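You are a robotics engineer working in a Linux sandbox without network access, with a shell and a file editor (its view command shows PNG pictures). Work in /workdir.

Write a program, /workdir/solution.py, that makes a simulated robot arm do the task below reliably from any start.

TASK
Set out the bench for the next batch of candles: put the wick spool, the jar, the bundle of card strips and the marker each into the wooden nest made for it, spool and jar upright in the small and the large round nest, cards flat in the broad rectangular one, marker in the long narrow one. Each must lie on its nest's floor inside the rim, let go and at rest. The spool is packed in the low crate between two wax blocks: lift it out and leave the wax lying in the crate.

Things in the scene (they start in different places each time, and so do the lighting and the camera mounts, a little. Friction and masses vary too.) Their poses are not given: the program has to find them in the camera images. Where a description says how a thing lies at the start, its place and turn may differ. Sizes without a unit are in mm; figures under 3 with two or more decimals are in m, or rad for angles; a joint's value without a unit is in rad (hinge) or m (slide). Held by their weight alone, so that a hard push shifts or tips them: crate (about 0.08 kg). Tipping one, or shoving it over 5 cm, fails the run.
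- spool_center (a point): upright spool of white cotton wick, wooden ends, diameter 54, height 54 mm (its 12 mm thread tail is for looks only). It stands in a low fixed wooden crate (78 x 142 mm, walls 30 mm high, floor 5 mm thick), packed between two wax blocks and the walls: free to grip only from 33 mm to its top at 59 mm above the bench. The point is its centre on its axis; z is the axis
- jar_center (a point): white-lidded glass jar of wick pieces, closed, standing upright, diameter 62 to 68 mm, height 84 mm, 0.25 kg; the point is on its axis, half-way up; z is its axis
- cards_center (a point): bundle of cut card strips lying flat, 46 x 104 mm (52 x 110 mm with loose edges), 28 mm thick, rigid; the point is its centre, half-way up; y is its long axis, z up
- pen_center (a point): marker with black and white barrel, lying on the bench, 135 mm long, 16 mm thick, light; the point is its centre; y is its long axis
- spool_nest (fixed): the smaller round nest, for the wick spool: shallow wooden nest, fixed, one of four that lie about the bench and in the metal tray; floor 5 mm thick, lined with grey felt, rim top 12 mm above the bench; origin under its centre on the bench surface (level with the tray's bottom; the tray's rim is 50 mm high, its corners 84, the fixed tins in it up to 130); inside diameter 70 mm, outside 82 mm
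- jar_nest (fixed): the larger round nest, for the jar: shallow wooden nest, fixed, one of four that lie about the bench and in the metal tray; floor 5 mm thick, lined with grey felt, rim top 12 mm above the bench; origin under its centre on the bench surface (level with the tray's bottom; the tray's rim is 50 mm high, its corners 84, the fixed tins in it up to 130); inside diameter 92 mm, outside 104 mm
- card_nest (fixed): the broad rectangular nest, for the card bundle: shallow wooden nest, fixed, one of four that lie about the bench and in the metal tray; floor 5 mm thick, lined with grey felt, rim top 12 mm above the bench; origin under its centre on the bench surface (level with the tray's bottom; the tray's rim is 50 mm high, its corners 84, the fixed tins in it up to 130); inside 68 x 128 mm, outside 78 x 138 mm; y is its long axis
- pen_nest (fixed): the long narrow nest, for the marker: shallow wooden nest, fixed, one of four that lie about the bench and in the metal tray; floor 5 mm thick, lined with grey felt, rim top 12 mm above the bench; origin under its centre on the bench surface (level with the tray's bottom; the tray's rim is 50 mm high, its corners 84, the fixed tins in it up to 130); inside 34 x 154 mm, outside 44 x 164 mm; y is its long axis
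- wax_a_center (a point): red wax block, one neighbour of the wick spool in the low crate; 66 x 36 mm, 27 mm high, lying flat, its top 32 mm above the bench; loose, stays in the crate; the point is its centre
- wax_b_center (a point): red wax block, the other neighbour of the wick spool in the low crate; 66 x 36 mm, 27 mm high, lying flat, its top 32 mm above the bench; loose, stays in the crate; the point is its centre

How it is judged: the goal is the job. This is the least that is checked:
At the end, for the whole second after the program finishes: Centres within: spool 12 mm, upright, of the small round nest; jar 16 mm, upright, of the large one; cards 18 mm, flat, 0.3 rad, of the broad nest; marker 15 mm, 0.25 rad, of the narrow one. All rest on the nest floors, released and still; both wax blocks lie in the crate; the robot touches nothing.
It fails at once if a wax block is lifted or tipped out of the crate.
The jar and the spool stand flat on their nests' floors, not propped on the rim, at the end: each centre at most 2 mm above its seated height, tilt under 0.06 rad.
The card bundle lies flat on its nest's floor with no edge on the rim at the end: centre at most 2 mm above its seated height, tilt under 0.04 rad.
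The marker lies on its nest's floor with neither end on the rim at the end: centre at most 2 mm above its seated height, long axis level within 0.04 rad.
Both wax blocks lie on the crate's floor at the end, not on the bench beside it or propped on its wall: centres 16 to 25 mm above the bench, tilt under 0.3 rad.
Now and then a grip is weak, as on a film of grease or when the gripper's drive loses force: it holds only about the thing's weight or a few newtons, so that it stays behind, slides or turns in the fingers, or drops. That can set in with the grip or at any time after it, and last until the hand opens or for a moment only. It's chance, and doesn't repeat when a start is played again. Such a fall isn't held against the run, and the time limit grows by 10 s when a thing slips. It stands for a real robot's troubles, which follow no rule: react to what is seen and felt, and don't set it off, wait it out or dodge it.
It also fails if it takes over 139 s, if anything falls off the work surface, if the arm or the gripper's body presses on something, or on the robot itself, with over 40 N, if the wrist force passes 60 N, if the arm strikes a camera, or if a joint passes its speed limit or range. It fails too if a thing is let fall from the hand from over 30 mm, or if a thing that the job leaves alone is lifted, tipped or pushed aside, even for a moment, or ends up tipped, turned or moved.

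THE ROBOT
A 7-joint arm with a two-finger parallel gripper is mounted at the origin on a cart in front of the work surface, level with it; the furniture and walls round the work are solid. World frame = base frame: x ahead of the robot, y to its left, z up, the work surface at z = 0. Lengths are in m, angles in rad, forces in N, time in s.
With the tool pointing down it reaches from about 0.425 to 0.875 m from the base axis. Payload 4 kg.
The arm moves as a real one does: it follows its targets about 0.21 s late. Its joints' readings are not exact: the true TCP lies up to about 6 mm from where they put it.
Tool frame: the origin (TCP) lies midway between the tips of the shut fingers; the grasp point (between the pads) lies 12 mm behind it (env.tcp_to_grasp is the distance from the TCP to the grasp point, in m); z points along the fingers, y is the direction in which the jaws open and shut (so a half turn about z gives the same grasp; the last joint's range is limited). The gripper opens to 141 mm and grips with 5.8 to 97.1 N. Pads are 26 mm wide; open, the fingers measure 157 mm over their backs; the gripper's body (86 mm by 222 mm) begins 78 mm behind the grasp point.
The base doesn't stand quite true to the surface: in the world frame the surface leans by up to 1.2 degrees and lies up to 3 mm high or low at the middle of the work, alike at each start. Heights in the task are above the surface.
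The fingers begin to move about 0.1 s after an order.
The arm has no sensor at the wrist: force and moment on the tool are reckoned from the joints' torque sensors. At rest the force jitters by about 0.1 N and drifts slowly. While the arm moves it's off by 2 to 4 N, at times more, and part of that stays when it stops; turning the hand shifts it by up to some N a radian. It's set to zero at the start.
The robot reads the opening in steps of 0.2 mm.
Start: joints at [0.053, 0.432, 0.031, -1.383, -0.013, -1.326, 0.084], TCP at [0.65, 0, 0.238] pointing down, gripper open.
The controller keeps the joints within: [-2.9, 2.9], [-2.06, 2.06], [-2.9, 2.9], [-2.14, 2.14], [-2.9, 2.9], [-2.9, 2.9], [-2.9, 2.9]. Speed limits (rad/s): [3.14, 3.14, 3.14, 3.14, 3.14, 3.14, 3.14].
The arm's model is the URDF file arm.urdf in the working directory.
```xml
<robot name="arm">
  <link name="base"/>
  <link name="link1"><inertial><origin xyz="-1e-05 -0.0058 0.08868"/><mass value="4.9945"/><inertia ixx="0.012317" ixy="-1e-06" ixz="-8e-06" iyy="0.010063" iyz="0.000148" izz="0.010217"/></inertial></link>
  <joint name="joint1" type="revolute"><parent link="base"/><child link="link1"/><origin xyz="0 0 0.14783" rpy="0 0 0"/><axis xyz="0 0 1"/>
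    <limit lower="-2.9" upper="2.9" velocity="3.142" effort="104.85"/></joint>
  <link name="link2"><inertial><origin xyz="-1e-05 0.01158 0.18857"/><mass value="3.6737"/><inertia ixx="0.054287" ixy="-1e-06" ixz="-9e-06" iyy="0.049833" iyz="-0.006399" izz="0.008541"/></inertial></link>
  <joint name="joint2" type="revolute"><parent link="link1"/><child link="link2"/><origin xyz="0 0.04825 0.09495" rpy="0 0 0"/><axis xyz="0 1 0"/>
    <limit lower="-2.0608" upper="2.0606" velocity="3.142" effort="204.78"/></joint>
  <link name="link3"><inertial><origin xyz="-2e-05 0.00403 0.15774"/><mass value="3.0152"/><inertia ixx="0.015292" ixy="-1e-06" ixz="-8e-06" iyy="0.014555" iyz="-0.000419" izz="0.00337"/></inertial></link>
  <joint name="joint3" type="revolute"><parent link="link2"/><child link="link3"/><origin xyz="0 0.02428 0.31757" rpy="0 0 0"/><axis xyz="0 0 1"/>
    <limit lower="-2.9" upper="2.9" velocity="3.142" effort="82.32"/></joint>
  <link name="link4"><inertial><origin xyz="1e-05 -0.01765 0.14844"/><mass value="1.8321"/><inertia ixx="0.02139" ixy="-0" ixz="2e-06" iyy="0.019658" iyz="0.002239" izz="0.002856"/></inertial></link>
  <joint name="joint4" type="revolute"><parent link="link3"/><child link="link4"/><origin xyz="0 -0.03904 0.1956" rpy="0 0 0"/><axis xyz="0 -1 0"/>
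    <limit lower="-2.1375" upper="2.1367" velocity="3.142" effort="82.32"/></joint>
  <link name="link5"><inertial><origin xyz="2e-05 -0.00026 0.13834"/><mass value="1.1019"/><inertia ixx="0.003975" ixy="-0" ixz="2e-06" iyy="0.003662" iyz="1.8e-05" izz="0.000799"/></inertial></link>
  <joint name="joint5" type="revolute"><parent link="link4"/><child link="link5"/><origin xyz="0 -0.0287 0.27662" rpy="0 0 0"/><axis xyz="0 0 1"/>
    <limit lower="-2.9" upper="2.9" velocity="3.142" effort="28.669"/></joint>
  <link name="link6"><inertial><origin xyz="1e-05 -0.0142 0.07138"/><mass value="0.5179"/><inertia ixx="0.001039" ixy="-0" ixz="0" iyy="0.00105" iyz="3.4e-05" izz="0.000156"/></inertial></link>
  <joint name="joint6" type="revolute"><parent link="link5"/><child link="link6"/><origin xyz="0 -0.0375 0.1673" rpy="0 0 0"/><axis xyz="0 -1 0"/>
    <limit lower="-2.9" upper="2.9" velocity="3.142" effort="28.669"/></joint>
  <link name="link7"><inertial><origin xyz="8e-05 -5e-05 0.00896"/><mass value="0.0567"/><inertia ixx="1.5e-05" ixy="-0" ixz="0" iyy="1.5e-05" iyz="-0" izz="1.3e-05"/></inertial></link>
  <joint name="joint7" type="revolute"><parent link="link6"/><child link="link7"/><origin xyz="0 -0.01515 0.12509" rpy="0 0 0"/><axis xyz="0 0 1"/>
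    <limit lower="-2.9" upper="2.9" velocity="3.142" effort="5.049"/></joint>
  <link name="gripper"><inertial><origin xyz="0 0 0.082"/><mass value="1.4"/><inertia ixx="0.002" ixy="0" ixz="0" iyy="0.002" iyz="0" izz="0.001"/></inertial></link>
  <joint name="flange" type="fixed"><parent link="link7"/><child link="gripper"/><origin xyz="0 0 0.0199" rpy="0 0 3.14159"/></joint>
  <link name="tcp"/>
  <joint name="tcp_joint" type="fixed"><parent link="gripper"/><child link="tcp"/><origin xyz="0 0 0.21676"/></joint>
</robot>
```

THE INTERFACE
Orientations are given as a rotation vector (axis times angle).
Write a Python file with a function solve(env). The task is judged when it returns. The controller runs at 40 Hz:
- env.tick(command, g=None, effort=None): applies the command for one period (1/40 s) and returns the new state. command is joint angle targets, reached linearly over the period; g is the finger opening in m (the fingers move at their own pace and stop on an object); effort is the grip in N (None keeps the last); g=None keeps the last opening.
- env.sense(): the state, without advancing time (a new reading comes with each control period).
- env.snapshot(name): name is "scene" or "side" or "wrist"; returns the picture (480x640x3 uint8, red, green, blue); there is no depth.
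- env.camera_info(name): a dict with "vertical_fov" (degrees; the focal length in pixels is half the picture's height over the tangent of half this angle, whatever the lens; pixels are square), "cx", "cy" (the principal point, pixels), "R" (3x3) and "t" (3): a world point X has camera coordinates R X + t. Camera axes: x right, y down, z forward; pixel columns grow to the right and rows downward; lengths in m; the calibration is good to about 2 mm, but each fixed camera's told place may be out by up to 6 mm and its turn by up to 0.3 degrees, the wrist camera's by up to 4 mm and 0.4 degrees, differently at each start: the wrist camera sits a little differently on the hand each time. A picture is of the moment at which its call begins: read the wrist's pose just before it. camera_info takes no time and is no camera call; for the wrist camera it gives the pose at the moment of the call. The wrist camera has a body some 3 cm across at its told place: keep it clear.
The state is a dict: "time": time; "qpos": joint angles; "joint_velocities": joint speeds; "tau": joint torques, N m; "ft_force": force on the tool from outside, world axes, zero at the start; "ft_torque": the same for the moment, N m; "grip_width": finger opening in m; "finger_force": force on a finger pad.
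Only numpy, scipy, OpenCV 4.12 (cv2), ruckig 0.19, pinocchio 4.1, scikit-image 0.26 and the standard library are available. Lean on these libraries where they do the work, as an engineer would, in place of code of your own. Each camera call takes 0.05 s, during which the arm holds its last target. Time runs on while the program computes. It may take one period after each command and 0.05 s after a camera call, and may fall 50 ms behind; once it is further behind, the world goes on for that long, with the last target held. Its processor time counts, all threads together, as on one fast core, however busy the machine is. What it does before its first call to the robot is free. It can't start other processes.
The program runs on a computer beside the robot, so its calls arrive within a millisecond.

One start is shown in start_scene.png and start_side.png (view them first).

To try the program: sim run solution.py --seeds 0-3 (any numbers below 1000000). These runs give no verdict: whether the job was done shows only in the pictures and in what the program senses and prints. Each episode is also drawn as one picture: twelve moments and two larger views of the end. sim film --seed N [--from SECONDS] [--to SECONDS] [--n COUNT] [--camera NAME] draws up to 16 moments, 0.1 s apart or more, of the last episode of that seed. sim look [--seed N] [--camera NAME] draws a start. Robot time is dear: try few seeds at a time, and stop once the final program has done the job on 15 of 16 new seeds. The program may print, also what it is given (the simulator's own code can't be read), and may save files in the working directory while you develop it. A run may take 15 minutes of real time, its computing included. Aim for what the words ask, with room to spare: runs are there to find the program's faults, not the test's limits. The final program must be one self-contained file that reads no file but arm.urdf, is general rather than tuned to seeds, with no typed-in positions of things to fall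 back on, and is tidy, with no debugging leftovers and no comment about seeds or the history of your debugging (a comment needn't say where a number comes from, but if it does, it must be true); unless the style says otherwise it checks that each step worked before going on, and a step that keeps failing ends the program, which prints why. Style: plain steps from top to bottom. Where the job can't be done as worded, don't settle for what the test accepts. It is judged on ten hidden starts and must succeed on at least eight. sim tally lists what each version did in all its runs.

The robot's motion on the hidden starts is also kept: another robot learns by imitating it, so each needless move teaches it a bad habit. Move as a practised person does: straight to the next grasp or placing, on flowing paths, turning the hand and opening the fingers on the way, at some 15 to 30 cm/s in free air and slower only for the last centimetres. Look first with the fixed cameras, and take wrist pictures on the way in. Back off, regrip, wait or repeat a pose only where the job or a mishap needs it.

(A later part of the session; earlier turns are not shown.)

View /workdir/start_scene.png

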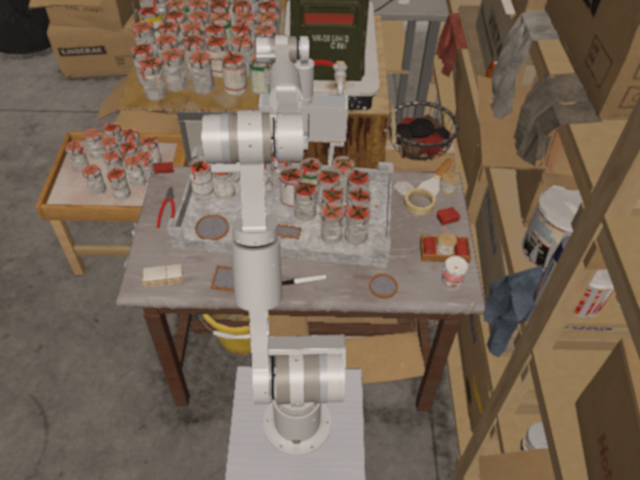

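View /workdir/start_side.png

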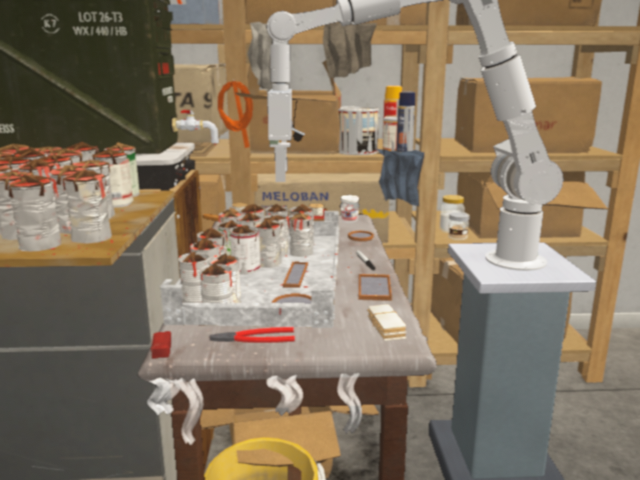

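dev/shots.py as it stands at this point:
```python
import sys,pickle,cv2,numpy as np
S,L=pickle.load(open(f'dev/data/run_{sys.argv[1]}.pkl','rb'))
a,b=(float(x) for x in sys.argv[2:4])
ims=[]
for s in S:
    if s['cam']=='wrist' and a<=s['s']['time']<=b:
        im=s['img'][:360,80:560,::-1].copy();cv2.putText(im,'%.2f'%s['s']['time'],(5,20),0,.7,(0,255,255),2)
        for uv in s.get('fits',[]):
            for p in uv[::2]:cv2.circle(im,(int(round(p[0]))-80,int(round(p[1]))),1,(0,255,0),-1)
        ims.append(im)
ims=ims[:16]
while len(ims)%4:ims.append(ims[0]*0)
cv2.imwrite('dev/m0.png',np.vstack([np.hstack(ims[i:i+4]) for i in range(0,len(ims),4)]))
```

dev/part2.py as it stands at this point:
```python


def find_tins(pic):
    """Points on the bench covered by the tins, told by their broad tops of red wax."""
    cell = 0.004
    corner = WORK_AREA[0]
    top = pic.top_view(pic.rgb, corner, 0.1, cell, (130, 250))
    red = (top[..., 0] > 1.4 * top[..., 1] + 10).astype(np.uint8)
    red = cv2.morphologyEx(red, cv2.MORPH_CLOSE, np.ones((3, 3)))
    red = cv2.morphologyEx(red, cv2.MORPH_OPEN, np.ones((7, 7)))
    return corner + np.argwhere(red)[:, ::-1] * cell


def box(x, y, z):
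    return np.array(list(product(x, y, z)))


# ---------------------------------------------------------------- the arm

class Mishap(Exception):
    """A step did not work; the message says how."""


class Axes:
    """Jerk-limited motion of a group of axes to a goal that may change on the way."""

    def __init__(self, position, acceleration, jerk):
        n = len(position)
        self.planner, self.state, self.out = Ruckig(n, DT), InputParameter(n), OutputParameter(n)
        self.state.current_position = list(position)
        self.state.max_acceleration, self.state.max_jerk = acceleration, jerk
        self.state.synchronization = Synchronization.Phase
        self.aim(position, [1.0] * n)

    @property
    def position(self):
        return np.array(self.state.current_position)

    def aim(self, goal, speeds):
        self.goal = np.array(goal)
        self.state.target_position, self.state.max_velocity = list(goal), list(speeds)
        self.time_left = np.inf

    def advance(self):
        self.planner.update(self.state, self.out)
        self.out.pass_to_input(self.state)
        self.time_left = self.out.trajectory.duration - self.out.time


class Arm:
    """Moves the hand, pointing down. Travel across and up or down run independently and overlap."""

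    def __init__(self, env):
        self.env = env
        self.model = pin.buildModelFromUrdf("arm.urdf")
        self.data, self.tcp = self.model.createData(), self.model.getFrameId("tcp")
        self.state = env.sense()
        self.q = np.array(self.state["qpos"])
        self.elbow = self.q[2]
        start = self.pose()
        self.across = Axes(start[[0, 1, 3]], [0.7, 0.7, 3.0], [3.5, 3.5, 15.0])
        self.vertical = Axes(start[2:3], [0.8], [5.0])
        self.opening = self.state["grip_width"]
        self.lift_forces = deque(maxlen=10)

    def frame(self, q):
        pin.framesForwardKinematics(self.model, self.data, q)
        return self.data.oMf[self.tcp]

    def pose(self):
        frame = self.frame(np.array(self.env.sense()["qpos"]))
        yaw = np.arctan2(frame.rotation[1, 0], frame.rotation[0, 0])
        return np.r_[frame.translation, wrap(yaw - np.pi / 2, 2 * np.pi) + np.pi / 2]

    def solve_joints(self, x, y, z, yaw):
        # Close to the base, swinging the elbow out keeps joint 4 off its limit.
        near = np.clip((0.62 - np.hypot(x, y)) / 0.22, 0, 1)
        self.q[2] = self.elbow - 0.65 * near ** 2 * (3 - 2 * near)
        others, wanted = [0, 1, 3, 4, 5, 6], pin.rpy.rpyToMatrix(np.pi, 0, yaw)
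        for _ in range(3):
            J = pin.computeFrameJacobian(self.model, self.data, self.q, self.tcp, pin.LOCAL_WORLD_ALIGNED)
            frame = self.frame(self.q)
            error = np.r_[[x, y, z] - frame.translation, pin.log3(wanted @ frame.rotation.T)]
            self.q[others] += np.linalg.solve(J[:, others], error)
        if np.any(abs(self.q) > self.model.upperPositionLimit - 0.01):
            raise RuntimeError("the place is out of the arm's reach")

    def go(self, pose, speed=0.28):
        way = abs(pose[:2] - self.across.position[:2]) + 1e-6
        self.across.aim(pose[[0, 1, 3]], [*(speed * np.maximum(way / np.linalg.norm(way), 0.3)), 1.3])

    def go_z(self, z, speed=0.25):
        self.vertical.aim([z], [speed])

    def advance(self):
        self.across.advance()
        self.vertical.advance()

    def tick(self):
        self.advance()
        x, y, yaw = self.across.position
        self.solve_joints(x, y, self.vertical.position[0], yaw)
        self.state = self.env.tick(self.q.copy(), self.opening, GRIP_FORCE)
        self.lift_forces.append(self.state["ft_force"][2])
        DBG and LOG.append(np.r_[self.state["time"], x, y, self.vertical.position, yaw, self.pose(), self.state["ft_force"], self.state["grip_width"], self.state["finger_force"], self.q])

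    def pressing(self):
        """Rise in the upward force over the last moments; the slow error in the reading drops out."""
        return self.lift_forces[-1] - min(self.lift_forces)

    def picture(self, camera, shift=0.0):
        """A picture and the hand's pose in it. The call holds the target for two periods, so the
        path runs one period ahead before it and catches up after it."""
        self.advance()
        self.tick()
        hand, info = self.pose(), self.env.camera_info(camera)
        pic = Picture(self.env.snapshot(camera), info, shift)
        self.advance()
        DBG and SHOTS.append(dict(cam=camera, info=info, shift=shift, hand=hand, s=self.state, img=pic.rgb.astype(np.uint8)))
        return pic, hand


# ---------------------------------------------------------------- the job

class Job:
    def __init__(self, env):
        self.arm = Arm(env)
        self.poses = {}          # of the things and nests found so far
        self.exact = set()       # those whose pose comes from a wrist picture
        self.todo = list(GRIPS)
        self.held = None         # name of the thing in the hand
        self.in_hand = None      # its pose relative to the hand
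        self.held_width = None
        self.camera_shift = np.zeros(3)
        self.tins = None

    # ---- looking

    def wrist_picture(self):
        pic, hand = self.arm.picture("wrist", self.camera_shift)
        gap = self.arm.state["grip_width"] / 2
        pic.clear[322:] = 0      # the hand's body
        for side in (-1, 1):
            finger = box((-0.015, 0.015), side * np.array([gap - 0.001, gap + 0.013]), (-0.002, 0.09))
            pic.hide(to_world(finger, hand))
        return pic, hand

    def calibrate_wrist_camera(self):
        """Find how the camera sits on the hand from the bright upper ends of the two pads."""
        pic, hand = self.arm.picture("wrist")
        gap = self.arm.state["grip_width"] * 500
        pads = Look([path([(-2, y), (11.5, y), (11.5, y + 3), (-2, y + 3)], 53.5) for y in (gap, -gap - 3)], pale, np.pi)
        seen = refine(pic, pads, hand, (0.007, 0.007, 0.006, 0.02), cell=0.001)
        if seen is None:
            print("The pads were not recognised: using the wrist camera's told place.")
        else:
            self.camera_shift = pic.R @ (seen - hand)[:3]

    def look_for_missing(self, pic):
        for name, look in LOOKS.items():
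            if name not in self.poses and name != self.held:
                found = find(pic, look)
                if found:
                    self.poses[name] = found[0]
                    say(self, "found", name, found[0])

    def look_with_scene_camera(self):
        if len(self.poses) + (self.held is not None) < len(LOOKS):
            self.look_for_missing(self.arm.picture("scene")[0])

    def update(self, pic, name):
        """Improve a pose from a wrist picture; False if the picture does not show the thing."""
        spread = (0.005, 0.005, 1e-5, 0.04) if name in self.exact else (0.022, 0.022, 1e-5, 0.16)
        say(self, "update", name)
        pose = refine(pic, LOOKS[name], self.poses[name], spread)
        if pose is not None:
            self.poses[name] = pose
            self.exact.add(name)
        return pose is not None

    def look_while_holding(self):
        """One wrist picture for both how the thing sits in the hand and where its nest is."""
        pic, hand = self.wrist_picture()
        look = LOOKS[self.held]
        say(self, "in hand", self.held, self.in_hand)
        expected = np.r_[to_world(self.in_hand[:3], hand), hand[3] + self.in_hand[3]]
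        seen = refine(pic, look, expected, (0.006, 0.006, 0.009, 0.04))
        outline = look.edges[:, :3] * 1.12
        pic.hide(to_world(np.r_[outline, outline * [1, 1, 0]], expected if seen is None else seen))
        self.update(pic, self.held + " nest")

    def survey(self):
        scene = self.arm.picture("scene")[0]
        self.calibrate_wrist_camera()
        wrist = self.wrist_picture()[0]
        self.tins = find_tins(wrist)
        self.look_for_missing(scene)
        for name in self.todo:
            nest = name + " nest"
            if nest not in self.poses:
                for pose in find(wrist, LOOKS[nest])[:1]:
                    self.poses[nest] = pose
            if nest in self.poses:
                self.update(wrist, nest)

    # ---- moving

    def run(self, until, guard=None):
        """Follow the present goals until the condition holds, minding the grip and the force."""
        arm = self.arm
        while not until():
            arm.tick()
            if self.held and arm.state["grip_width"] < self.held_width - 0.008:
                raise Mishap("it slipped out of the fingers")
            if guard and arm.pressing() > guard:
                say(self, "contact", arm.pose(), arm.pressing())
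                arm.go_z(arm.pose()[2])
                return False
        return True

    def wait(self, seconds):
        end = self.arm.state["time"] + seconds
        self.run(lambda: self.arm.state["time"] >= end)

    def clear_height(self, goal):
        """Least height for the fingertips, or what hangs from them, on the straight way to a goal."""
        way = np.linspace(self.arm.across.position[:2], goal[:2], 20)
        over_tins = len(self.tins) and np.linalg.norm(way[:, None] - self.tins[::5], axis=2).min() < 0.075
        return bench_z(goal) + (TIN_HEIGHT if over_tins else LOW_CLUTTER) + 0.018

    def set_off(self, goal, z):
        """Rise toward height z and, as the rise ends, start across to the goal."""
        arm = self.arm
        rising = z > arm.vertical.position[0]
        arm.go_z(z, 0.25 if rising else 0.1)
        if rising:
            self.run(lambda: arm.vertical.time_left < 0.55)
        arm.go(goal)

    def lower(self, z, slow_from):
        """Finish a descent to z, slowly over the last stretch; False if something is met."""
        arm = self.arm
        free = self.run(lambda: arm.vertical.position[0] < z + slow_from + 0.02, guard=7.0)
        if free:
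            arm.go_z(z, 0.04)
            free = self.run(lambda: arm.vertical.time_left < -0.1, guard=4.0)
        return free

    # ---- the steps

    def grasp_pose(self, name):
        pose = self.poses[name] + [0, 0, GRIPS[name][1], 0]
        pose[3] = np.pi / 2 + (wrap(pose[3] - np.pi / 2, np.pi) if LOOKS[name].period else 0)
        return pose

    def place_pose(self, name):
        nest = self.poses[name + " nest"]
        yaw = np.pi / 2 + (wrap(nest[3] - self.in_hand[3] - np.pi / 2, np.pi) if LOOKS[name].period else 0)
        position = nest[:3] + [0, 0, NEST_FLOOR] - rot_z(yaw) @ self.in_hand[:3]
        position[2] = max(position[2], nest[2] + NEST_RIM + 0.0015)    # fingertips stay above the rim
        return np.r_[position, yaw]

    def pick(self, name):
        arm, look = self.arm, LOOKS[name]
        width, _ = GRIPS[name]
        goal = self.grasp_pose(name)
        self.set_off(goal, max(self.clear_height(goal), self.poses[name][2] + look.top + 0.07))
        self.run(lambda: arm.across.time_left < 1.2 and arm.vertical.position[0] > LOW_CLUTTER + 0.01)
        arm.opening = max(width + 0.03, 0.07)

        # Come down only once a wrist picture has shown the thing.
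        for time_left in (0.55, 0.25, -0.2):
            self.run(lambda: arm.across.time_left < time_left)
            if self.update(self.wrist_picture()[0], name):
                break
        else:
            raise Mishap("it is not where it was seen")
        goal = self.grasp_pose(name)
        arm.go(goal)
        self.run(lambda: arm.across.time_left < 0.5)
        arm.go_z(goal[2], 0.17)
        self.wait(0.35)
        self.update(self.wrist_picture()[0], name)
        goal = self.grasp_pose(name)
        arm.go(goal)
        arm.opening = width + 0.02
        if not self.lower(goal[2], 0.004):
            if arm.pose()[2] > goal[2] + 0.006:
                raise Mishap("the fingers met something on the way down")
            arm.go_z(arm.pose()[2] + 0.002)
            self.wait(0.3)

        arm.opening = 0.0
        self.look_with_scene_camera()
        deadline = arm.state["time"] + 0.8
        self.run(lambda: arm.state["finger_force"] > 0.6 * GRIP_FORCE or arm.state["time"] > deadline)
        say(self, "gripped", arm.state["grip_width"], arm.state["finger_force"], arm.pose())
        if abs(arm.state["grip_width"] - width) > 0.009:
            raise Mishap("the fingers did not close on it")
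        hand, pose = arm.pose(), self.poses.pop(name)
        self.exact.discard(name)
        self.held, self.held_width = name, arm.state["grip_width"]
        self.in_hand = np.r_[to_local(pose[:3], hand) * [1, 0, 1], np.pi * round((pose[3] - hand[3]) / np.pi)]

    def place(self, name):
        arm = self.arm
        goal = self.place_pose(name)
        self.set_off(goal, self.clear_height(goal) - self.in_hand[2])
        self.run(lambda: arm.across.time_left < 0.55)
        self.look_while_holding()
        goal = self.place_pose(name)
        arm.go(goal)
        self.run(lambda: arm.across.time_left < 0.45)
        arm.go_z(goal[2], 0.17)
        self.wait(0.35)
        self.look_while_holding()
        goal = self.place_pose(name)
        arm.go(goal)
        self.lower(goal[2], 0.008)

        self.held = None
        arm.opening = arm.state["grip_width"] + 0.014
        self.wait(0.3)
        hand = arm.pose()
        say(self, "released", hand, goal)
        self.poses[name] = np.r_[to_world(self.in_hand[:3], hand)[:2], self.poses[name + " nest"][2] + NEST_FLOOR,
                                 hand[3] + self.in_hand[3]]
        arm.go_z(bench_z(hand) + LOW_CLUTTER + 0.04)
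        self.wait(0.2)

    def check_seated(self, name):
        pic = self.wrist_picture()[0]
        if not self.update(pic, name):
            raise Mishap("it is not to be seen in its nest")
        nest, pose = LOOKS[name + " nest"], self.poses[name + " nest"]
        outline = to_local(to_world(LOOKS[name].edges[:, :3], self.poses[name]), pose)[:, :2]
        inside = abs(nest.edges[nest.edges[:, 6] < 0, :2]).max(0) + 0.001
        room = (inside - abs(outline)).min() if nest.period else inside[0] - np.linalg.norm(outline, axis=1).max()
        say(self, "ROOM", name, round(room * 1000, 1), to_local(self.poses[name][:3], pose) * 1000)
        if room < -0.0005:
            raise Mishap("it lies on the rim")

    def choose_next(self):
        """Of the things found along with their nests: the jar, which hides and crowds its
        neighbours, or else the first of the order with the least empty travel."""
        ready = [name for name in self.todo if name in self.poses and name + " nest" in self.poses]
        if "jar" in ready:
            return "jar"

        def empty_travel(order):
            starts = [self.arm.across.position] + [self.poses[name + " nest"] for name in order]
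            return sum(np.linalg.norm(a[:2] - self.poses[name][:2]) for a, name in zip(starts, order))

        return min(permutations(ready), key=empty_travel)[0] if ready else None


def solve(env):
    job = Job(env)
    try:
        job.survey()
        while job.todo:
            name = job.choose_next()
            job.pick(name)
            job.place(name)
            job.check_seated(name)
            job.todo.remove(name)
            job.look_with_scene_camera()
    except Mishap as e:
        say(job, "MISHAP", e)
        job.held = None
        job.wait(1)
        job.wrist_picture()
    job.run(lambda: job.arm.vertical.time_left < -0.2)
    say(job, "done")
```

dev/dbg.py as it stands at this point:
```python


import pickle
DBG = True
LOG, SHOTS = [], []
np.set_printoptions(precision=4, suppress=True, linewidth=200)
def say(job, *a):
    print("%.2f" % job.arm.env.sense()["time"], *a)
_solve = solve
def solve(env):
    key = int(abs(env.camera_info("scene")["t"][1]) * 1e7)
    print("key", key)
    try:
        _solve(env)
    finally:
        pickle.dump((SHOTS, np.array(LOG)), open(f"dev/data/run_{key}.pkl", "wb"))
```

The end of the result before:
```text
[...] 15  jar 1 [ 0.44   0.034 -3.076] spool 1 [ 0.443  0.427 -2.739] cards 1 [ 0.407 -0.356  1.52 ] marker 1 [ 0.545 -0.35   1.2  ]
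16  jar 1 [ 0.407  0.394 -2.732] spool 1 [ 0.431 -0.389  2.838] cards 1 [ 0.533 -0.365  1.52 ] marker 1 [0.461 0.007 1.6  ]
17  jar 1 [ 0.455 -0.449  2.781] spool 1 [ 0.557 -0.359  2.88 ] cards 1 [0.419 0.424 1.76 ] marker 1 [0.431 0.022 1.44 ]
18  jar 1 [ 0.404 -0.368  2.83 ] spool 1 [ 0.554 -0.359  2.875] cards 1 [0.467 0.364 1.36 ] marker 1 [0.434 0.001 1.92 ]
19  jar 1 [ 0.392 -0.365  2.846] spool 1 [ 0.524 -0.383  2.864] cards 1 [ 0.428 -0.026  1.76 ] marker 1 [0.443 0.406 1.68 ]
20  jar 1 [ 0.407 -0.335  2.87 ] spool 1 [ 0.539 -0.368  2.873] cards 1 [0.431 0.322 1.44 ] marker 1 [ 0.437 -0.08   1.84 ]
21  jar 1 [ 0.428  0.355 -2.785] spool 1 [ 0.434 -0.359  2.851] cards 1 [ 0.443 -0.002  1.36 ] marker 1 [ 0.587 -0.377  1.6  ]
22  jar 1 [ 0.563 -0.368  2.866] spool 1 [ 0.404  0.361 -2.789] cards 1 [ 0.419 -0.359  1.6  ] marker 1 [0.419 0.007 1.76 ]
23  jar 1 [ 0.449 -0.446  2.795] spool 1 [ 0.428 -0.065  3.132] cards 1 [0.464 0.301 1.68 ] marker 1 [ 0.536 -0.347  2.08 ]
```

```bash
cd /workdir; python - <<'E'
s=open('dev/part2.py').read()
s=s.replace("Axes(start[2:3], [0.8], [5.0])","Axes(start[2:3], [0.7], [3.5])")
s=s.replace('''            if self.held and arm.state["grip_width"] < self.held_width - 0.008:
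''','''            if self.held and arm.state["grip_width"] < self.held_width - 0.008 and arm.state["finger_force"] < 1:
''')
s=s.replace('''        outline = look.edges[:, :3] * 1.12
''','''        if seen is not None:
            offset = to_local(seen[:3], hand) * [1, 0, 1]
            if np.any(abs(offset - self.in_hand[:3]) > [0.002, 1, 0.004]):
                say(self, "SLID", offset - self.in_hand[:3])
                self.in_hand[:3] = offset
        outline = look.edges[:, :3] * 1.12
''')
a=s.index("def solve(env)")
s=s[:a].rstrip()+'''

    def search(self, name, near):
        """Find a lost thing again: from above where it was last, then with the scene camera."""
        arm, look = self.arm, LOOKS[name]
        self.held = None
        self.poses.pop(name, None)
        self.exact.discard(name)
        arm.opening = max(arm.state["grip_width"], GRIPS[name][0] + 0.014)
        self.wait(0.2)
        above = np.r_[near[:3], arm.across.position[2]]
        self.set_off(above, 0.18)
        self.run(lambda: arm.vertical.position[0] > 0.15)
        arm.opening = 0.11
        self.run(lambda: max(arm.across.time_left, arm.vertical.time_left) < -0.2)
        area = np.clip(near[:2] + [[-0.15], [0.15]], *WORK_AREA)
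        found = find(self.wrist_picture()[0], look, area) or find(arm.picture("scene")[0], look)
        say(self, "SEARCH", found)
        if found:
            self.poses[name] = found[0]


def solve(env):
    job = Job(env)
    job.survey()
    failures = dict.fromkeys(GRIPS, 0)
    while job.todo:
        name = job.choose_next()
        if name is None:
            print("Stopping: cannot find", job.todo)
            break
        try:
            job.pick(name)
            job.place(name)
            job.check_seated(name)
            job.todo.remove(name)
            job.look_with_scene_camera()
        except Mishap as mishap:
            say(job, "MISHAP", name, mishap)
            failures[name] += 1
            if failures[name] > 3:
                break
            job.search(name, job.poses.get(name, job.arm.pose()))
    job.run(lambda: job.arm.vertical.time_left < -0.2)
    say(job, "done", job.todo)
'''
open('dev/part2.py','w').write(s)
E
cat > dev/go.sh <<'E'
cd /workdir; cat dev/part1.py dev/part2.py dev/dbg.py > dev/cur.py; sim run dev/cur.py --seeds $1 > dev/out.txt; cat dev/out.txt >> dev/all.txt
grep -E "^seed|peaks|key|MISHAP|SLID|SEARCH|ROOM|contact|done|Error|Stop|File|gripped|WEAK|not " dev/out.txt | grep -v drawn | cut -c1-200
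E
bash dev/go.sh 0,6,15,18
```

```text
seed 0: ran (38.62 s, 0.34 s of it while the program computed)
  peaks (forces smoothed over 0.04 s; joint_speed as a share of its limit): {'wrist_N': 4.38, 'joint_speed': 0.49}
    key 4186357
    3.91 gripped 0.064952 20.01873595872894 [ 0.4243 -0.007   0.0451  1.5695]
    7.41 ROOM jar 14.2 [-0.5863  0.5688  5.    ]
    11.06 gripped 0.046 19.983815252780914 [ 0.5714 -0.377   0.0092  1.6626]
    16.13 ROOM cards -1.7 [13.6564 -0.2882  5.    ]
    16.13 MISHAP cards it lies on the rim
    17.38 SEARCH [array([ 0.5889,  0.0829, -0.0056,  1.44  ])]
    19.76 gripped 0.046 19.97801274061203 [0.5889 0.0846 0.0076 1.4206]
    20.33 SLID [0.0012 0.     0.005 ]
    22.83 ROOM cards -1.5 [13.4585 -0.3725  5.    ]
    22.83 MISHAP cards it lies on the rim
    24.11 SEARCH [array([ 0.5892,  0.0829, -0.0056,  1.44  ])]
    26.48 gripped 0.046 19.978274703025818 [0.5892 0.0847 0.0076 1.424 ]
    27.06 SLID [0.0012 0.     0.005 ]
    29.56 ROOM cards -1.5 [13.512  -0.3368  5.    ]
    29.56 MISHAP cards it lies on the rim
    30.83 SEARCH [array([ 0.5893,  0.0829, -0.0056,  1.44  ])]
    33.21 gripped 0.046 19.977561235427856 [0.5894 0.0842 0.0076 1.4244]
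    33.78 SLID [0.0011 0.     0.0051]
    36.28 ROOM cards -1.8 [13.5709  3.6358  5.    ]
    36.28 MISHAP cards it lies on the rim
    37.26 done ['spool', 'cards', 'marker']
seed 6: ran (36.67 s, 0.29 s of it while the program computed)
  peaks (forces smoothed over 0.04 s; joint_speed as a share of its limit): {'wrist_N': 10.86, 'joint_speed': 0.48}
    key 4574788
    4.42 gripped 0.015088 20.075232373856124 [ 0.4307 -0.0072  0.0003  1.8807]
    7.27 contact [ 0.4192 -0.1728  0.0127  1.6806] 5.644916401371593
    7.84 ROOM marker 1.9 [-0.7822  4.8966  5.    ]
    11.72 gripped 0.046 19.98439371585846 [ 0.3851 -0.4112  0.0116  1.3872]
    16.39 ROOM cards -1.2 [13.1729 -0.3301  5.    ]
    16.39 MISHAP cards it lies on the rim
    17.64 SEARCH [array([ 0.5745,  0.0461, -0.0053,  1.68  ])]
    21.97 gripped 0.064952 20.012540167663246 [ 0.5274 -0.4354  0.0446  1.571 ]
    27.29 ROOM jar 14.8 [-0.0319 -0.2099  5.    ]
    29.57 MISHAP spool it is not where it was seen
    30.89 SEARCH [array([ 0.437 ,  0.448 , -0.0045, -2.7193])]
    31.14 MISHAP spool it is not where it was seen
    32.52 SEARCH [array([ 0.437 ,  0.448 , -0.0045, -2.7193])]
    32.82 MISHAP spool it is not where it was seen
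    34.22 SEARCH [array([ 0.437 ,  0.448 , -0.0045, -2.7193])]
    34.47 MISHAP spool it is not where it was seen
    35.37 done ['spool', 'cards']
seed 15: ran (47.53 s, 0.33 s of it while the program computed)
  peaks (forces smoothed over 0.04 s; joint_speed as a share of its limit): {'wrist_N': 19.87, 'joint_speed': 0.46}
    key 4299336
    3.96 gripped 0.062192 13.621862396121287 [0.4416 0.0316 0.0448 1.5707]
    7.56 ROOM jar 14.1 [-0.5488 -0.6938  5.    ]
    11.16 gripped 0.015088 20.08440892818726 [ 0.5427 -0.3512  0.      1.1789]
    15.66 ROOM marker 7.9 [-1.557   1.3631  5.    ]
    19.86 gripped 0.046 19.982495605945587 [ 0.4039 -0.356   0.0115  1.5004]
    25.11 ROOM cards -1.2 [13.1827 -0.2031  5.    ]
    25.11 MISHAP cards it lies on the rim
    26.36 SEARCH [array([ 0.5914,  0.2752, -0.0062,  1.68  ])]
    28.73 gripped 0.046 19.97681736946106 [0.5917 0.2772 0.007  1.6724]
    29.31 SLID [0.0022 0.     0.005 ]
    31.81 ROOM cards -1.5 [13.4042 -0.4742  5.    ]
    31.81 MISHAP cards it lies on the rim
    33.08 SEARCH [array([ 0.5916,  0.272 , -0.0062,  1.68  ])]
    35.46 gripped 0.046 19.974516928195953 [0.592  0.2731 0.007  1.666 ]
    36.03 SLID [0.0047 0.     0.0048]
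    38.53 ROOM cards -1.1 [13.0804 -0.471   5.    ]
    38.53 MISHAP cards it lies on the rim
    39.81 SEARCH [array([ 0.5915,  0.2717, -0.0062,  1.68  ])]
    42.18 gripped 0.046 19.975889325141907 [0.5921 0.2752 0.0071 1.663 ]
    42.76 SLID [0.0026 0.     0.0049]
    45.26 ROOM cards -1.4 [13.3646 -0.2749  5.    ]
    45.26 MISHAP cards it lies on the rim
    46.23 done ['spool', 'cards']
seed 18: ran (53.61 s, 0.23 s of it while the program computed)
  peaks (forces smoothed over 0.04 s; joint_speed as a share of its limit): {'wrist_N': 3.71, 'joint_speed': 0.51}
    key 4493882
    4.43 gripped 0.063848 20.032135278020178 [ 0.3963 -0.3686  0.0465  1.5702]
    9.11 ROOM jar 14.7 [ 0.1946 -0.2071  5.    ]
    13.43 gripped 0.053728 19.983262717723846 [ 0.5434 -0.363   0.0304  1.5711]
    17.58 ROOM spool 3.7 [ 2.2181 -3.712   5.    ]
    20.96 gripped 0.015272 20.06558703007613 [ 0.428  -0.002   0.0006  1.8632]
    24.56 ROOM marker 7.7 [ 1.0445 -1.4859  5.    ]
    27.58 gripped 0.045816 19.98300790786743 [0.4644 0.3602 0.0086 1.3738]
    31.18 ROOM cards -1.7 [13.658  -0.2735  5.    ]
    31.18 MISHAP cards it lies on the rim
    32.43 SEARCH [array([ 0.6585,  0.2574, -0.0071,  1.6   ])]
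    34.81 gripped 0.046 19.95787113904953 [0.6594 0.2585 0.0062 1.6354]
    35.38 SLID [0.0015 0.     0.0053]
    37.88 ROOM cards -1.4 [13.3938 -0.7535  5.    ]
    37.88 MISHAP cards it lies on the rim
    39.16 SEARCH [array([ 0.6585,  0.2573, -0.0071,  1.6   ])]
    41.53 gripped 0.046 19.955134391784668 [0.6592 0.2581 0.0062 1.6308]
    42.11 SLID [0.0017 0.     0.0051]
    44.63 ROOM cards -1.4 [13.3974 -0.2361  5.    ]
    44.63 MISHAP cards it lies on the rim
    45.88 SEARCH [array([ 0.658 ,  0.2573, -0.0071,  1.6   ])]
    48.26 gripped 0.046 19.967407286167145 [0.6587 0.2587 0.0062 1.6402]
    48.83 SLID [0.0013 0.     0.0051]
    51.36 ROOM cards -1.4 [13.356  -0.7211  5.    ]
    51.36 MISHAP cards it lies on the rim
    52.31 done ['cards']
```

```bash
cd /workdir; python dev/shots.py 4574788 0.3 8.5; mv dev/m0.png dev/m1.png;  python dev/shots.py 4574788 28 31.2; python -c "
import cv2,numpy as np;cv2.imwrite('dev/m0.png',np.vstack([cv2.imread('dev/m1.png'),cv2.imread('dev/m0.png')]))"; awk '/^seed 6: ran/,/^seed 15/' dev/out.txt | head -50;awk '/^seed 6: ran/,/^seed 15/' dev/out.txt | grep -A12 "27.29 ROOM"; sim film --seed 18 --from 16.6 --to 17.7 --n 12 --camera wrist
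```

View /workdir/dev/m0.png

```text
seed 6: ran (36.67 s, 0.29 s of it while the program computed)
  peaks (forces smoothed over 0.04 s; joint_speed as a share of its limit): {'wrist_N': 10.86, 'joint_speed': 0.48}
  printed:
    key 4574788
       refine view 1.00 agreed 1.00 moved [ 0.6 -1.8  2.5  3.3]
    0.23 found jar [ 0.548  -0.425  -0.0036  2.8068]
    0.23 found spool [ 0.437   0.448  -0.0045 -2.7193]
    0.28 found cards [ 0.404  -0.404  -0.0016  1.36  ]
    0.37 found marker [ 0.446   0.004  -0.0033  1.92  ]
    0.37 found spool nest [ 0.614   0.283  -0.0065 -2.8971]
    0.47 found marker nest [ 0.419  -0.173  -0.0025  1.68  ]
    0.47 update spool nest
       refine view 0.95 agreed 0.72 moved [-11.2 -14.4  -0.    0. ]
    0.47 update cards nest
       refine view 1.00 agreed 1.00 moved [-1.   0.2 -0.  -3.9]
    0.52 update marker nest
       refine view 0.00 agreed 0.00 moved [0. 0. 0. 0.]
    2.17 update marker
       refine view 0.68 agreed 0.67 moved [-16.8 -11.6   0.  -47.2]
    2.87 update marker
       refine view 0.96 agreed 0.95 moved [ 1.4  0.4 -0.   7.4]
    4.42 gripped 0.015088 20.075232373856124 [ 0.4307 -0.0072  0.0003  1.8807]
    5.62 in hand marker [-0.      0.     -0.0037  0.    ]
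       refine view 0.40 agreed 0.40 moved [-0.1  0.6  2.9  0.6]
    5.62 update marker nest
       refine view 0.07 agreed 0.02 moved [-11.3  -1.3   0.   23.2]
    6.07 in hand marker [-0.      0.     -0.0037  0.    ]
       refine view 0.40 agreed 0.39 moved [0.1 0.8 3.2 1. ]
    6.07 update marker nest
       refine view 0.23 agreed 0.23 moved [-12.5 -11.2  -0.    4.6]
    7.27 contact [ 0.4192 -0.1728  0.0127  1.6806] 5.644916401371593
    7.57 released [ 0.4193 -0.1726  0.0118  1.681 ] [ 0.419 -0.173  0.011  1.68 ]
    7.84 update marker
       refine view 0.58 agreed 0.32 moved [-5.1 -1.7  0.  66.5]
    7.84 ROOM marker 1.9 [-0.7822  4.8966  5.    ]
    9.42 update cards
       refine view 0.15 agreed 0.14 moved [-13.9   5.8   0.   38.2]
    9.72 update cards
       refine view 0.63 agreed 0.63 moved [-18.8  -7.5   0.   29.4]
    10.22 update cards
       refine view 0.85 agreed 0.85 moved [-0.2  0.3  0.  -2.2]
    11.49 found jar nest [ 0.434   0.157  -0.0036 -2.9715]
    11.72 gripped 0.046 19.98439371585846 [ 0.3851 -0.4112  0.0116  1.3872]
    14.04 in hand cards [-0.      0.     -0.0133  0.    ]
       refine view 0.36 agreed 0.36 moved [ 0.2  0.3 -0.2  1.9]
    14.04 update cards nest
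       refine view 0.93 agreed 0.92 moved [ 0.4 -1.  -0.   1.8]
    14.59 in hand cards [-0.      0.     -0.0133  0.    ]
       refine view 0.36 agreed 0.34 moved [ 0.4  0.1 -1.2  3.6]
    14.59 update cards nest
    27.29 ROOM jar 14.8 [-0.0319 -0.2099  5.    ]
    28.82 update spool
       refine view 1.00 agreed 0.26 moved [ -1.6 -19.5  -0.    0. ]
    29.12 update spool
       refine view 1.00 agreed 0.33 moved [ -2.3 -10.9  -0.    0. ]
    29.57 update spool
       refine view 1.00 agreed 0.37 moved [-1.5 -7.5 -0.   0. ]
    29.57 MISHAP spool it is not where it was seen
    30.89 SEARCH [array([ 0.437 ,  0.448 , -0.0045, -2.7193])]
    30.99 update spool
       refine view 1.00 agreed 0.39 moved [-1.2 -8.1  0.   0. ]
    31.07 update spool
       refine view 1.00 agreed 0.37 moved [-1.1 -8.1  0.   0. ]
picture: /workdir/pics/part_1_18.png
```

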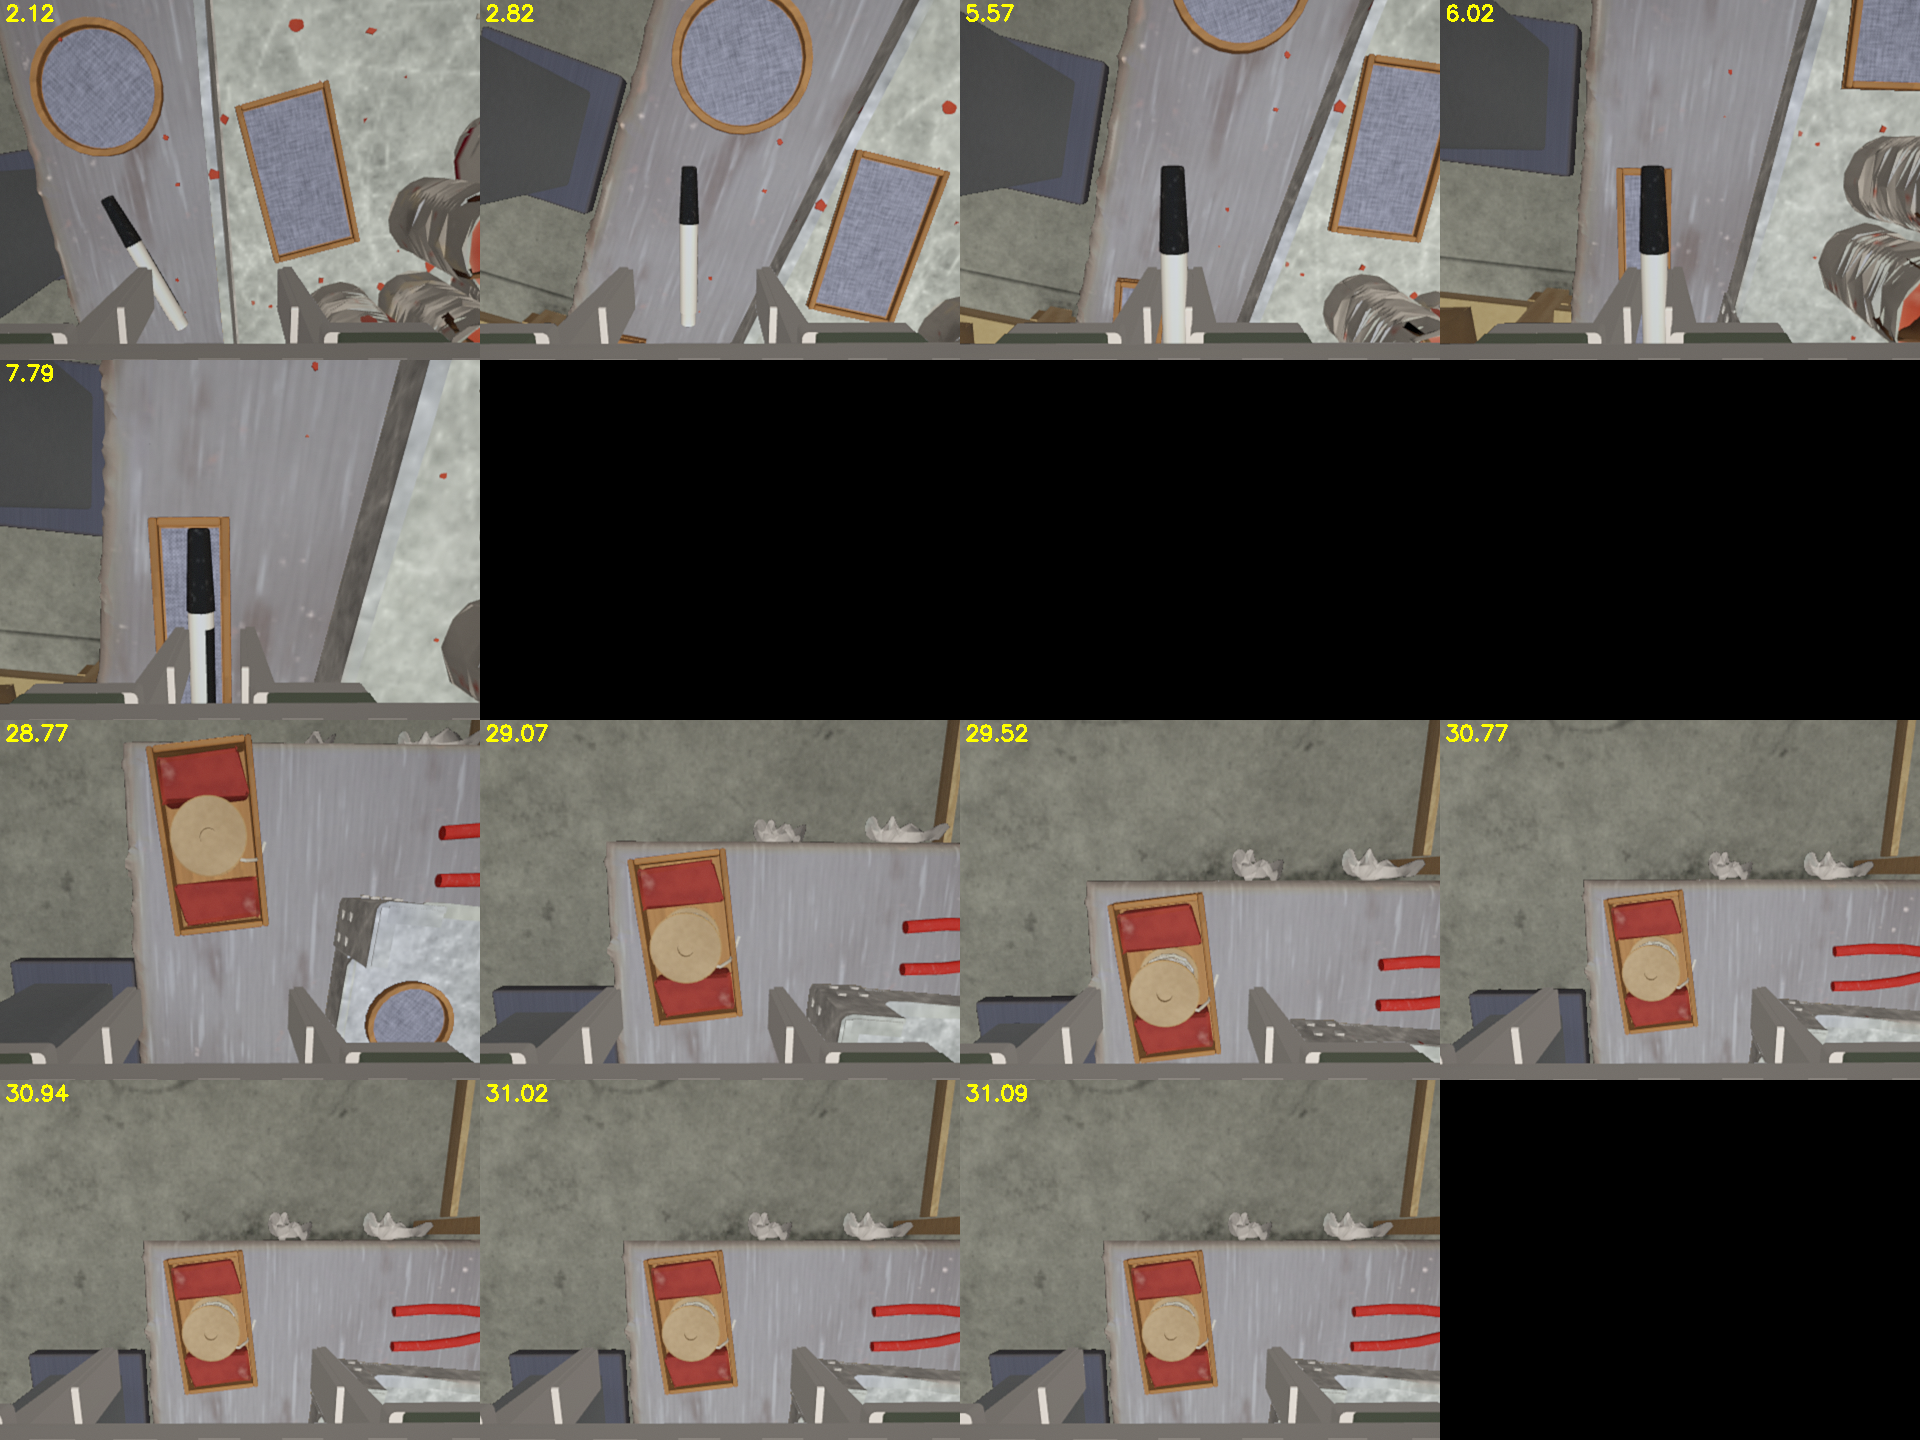

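View /workdir/pics/part_1_18.png

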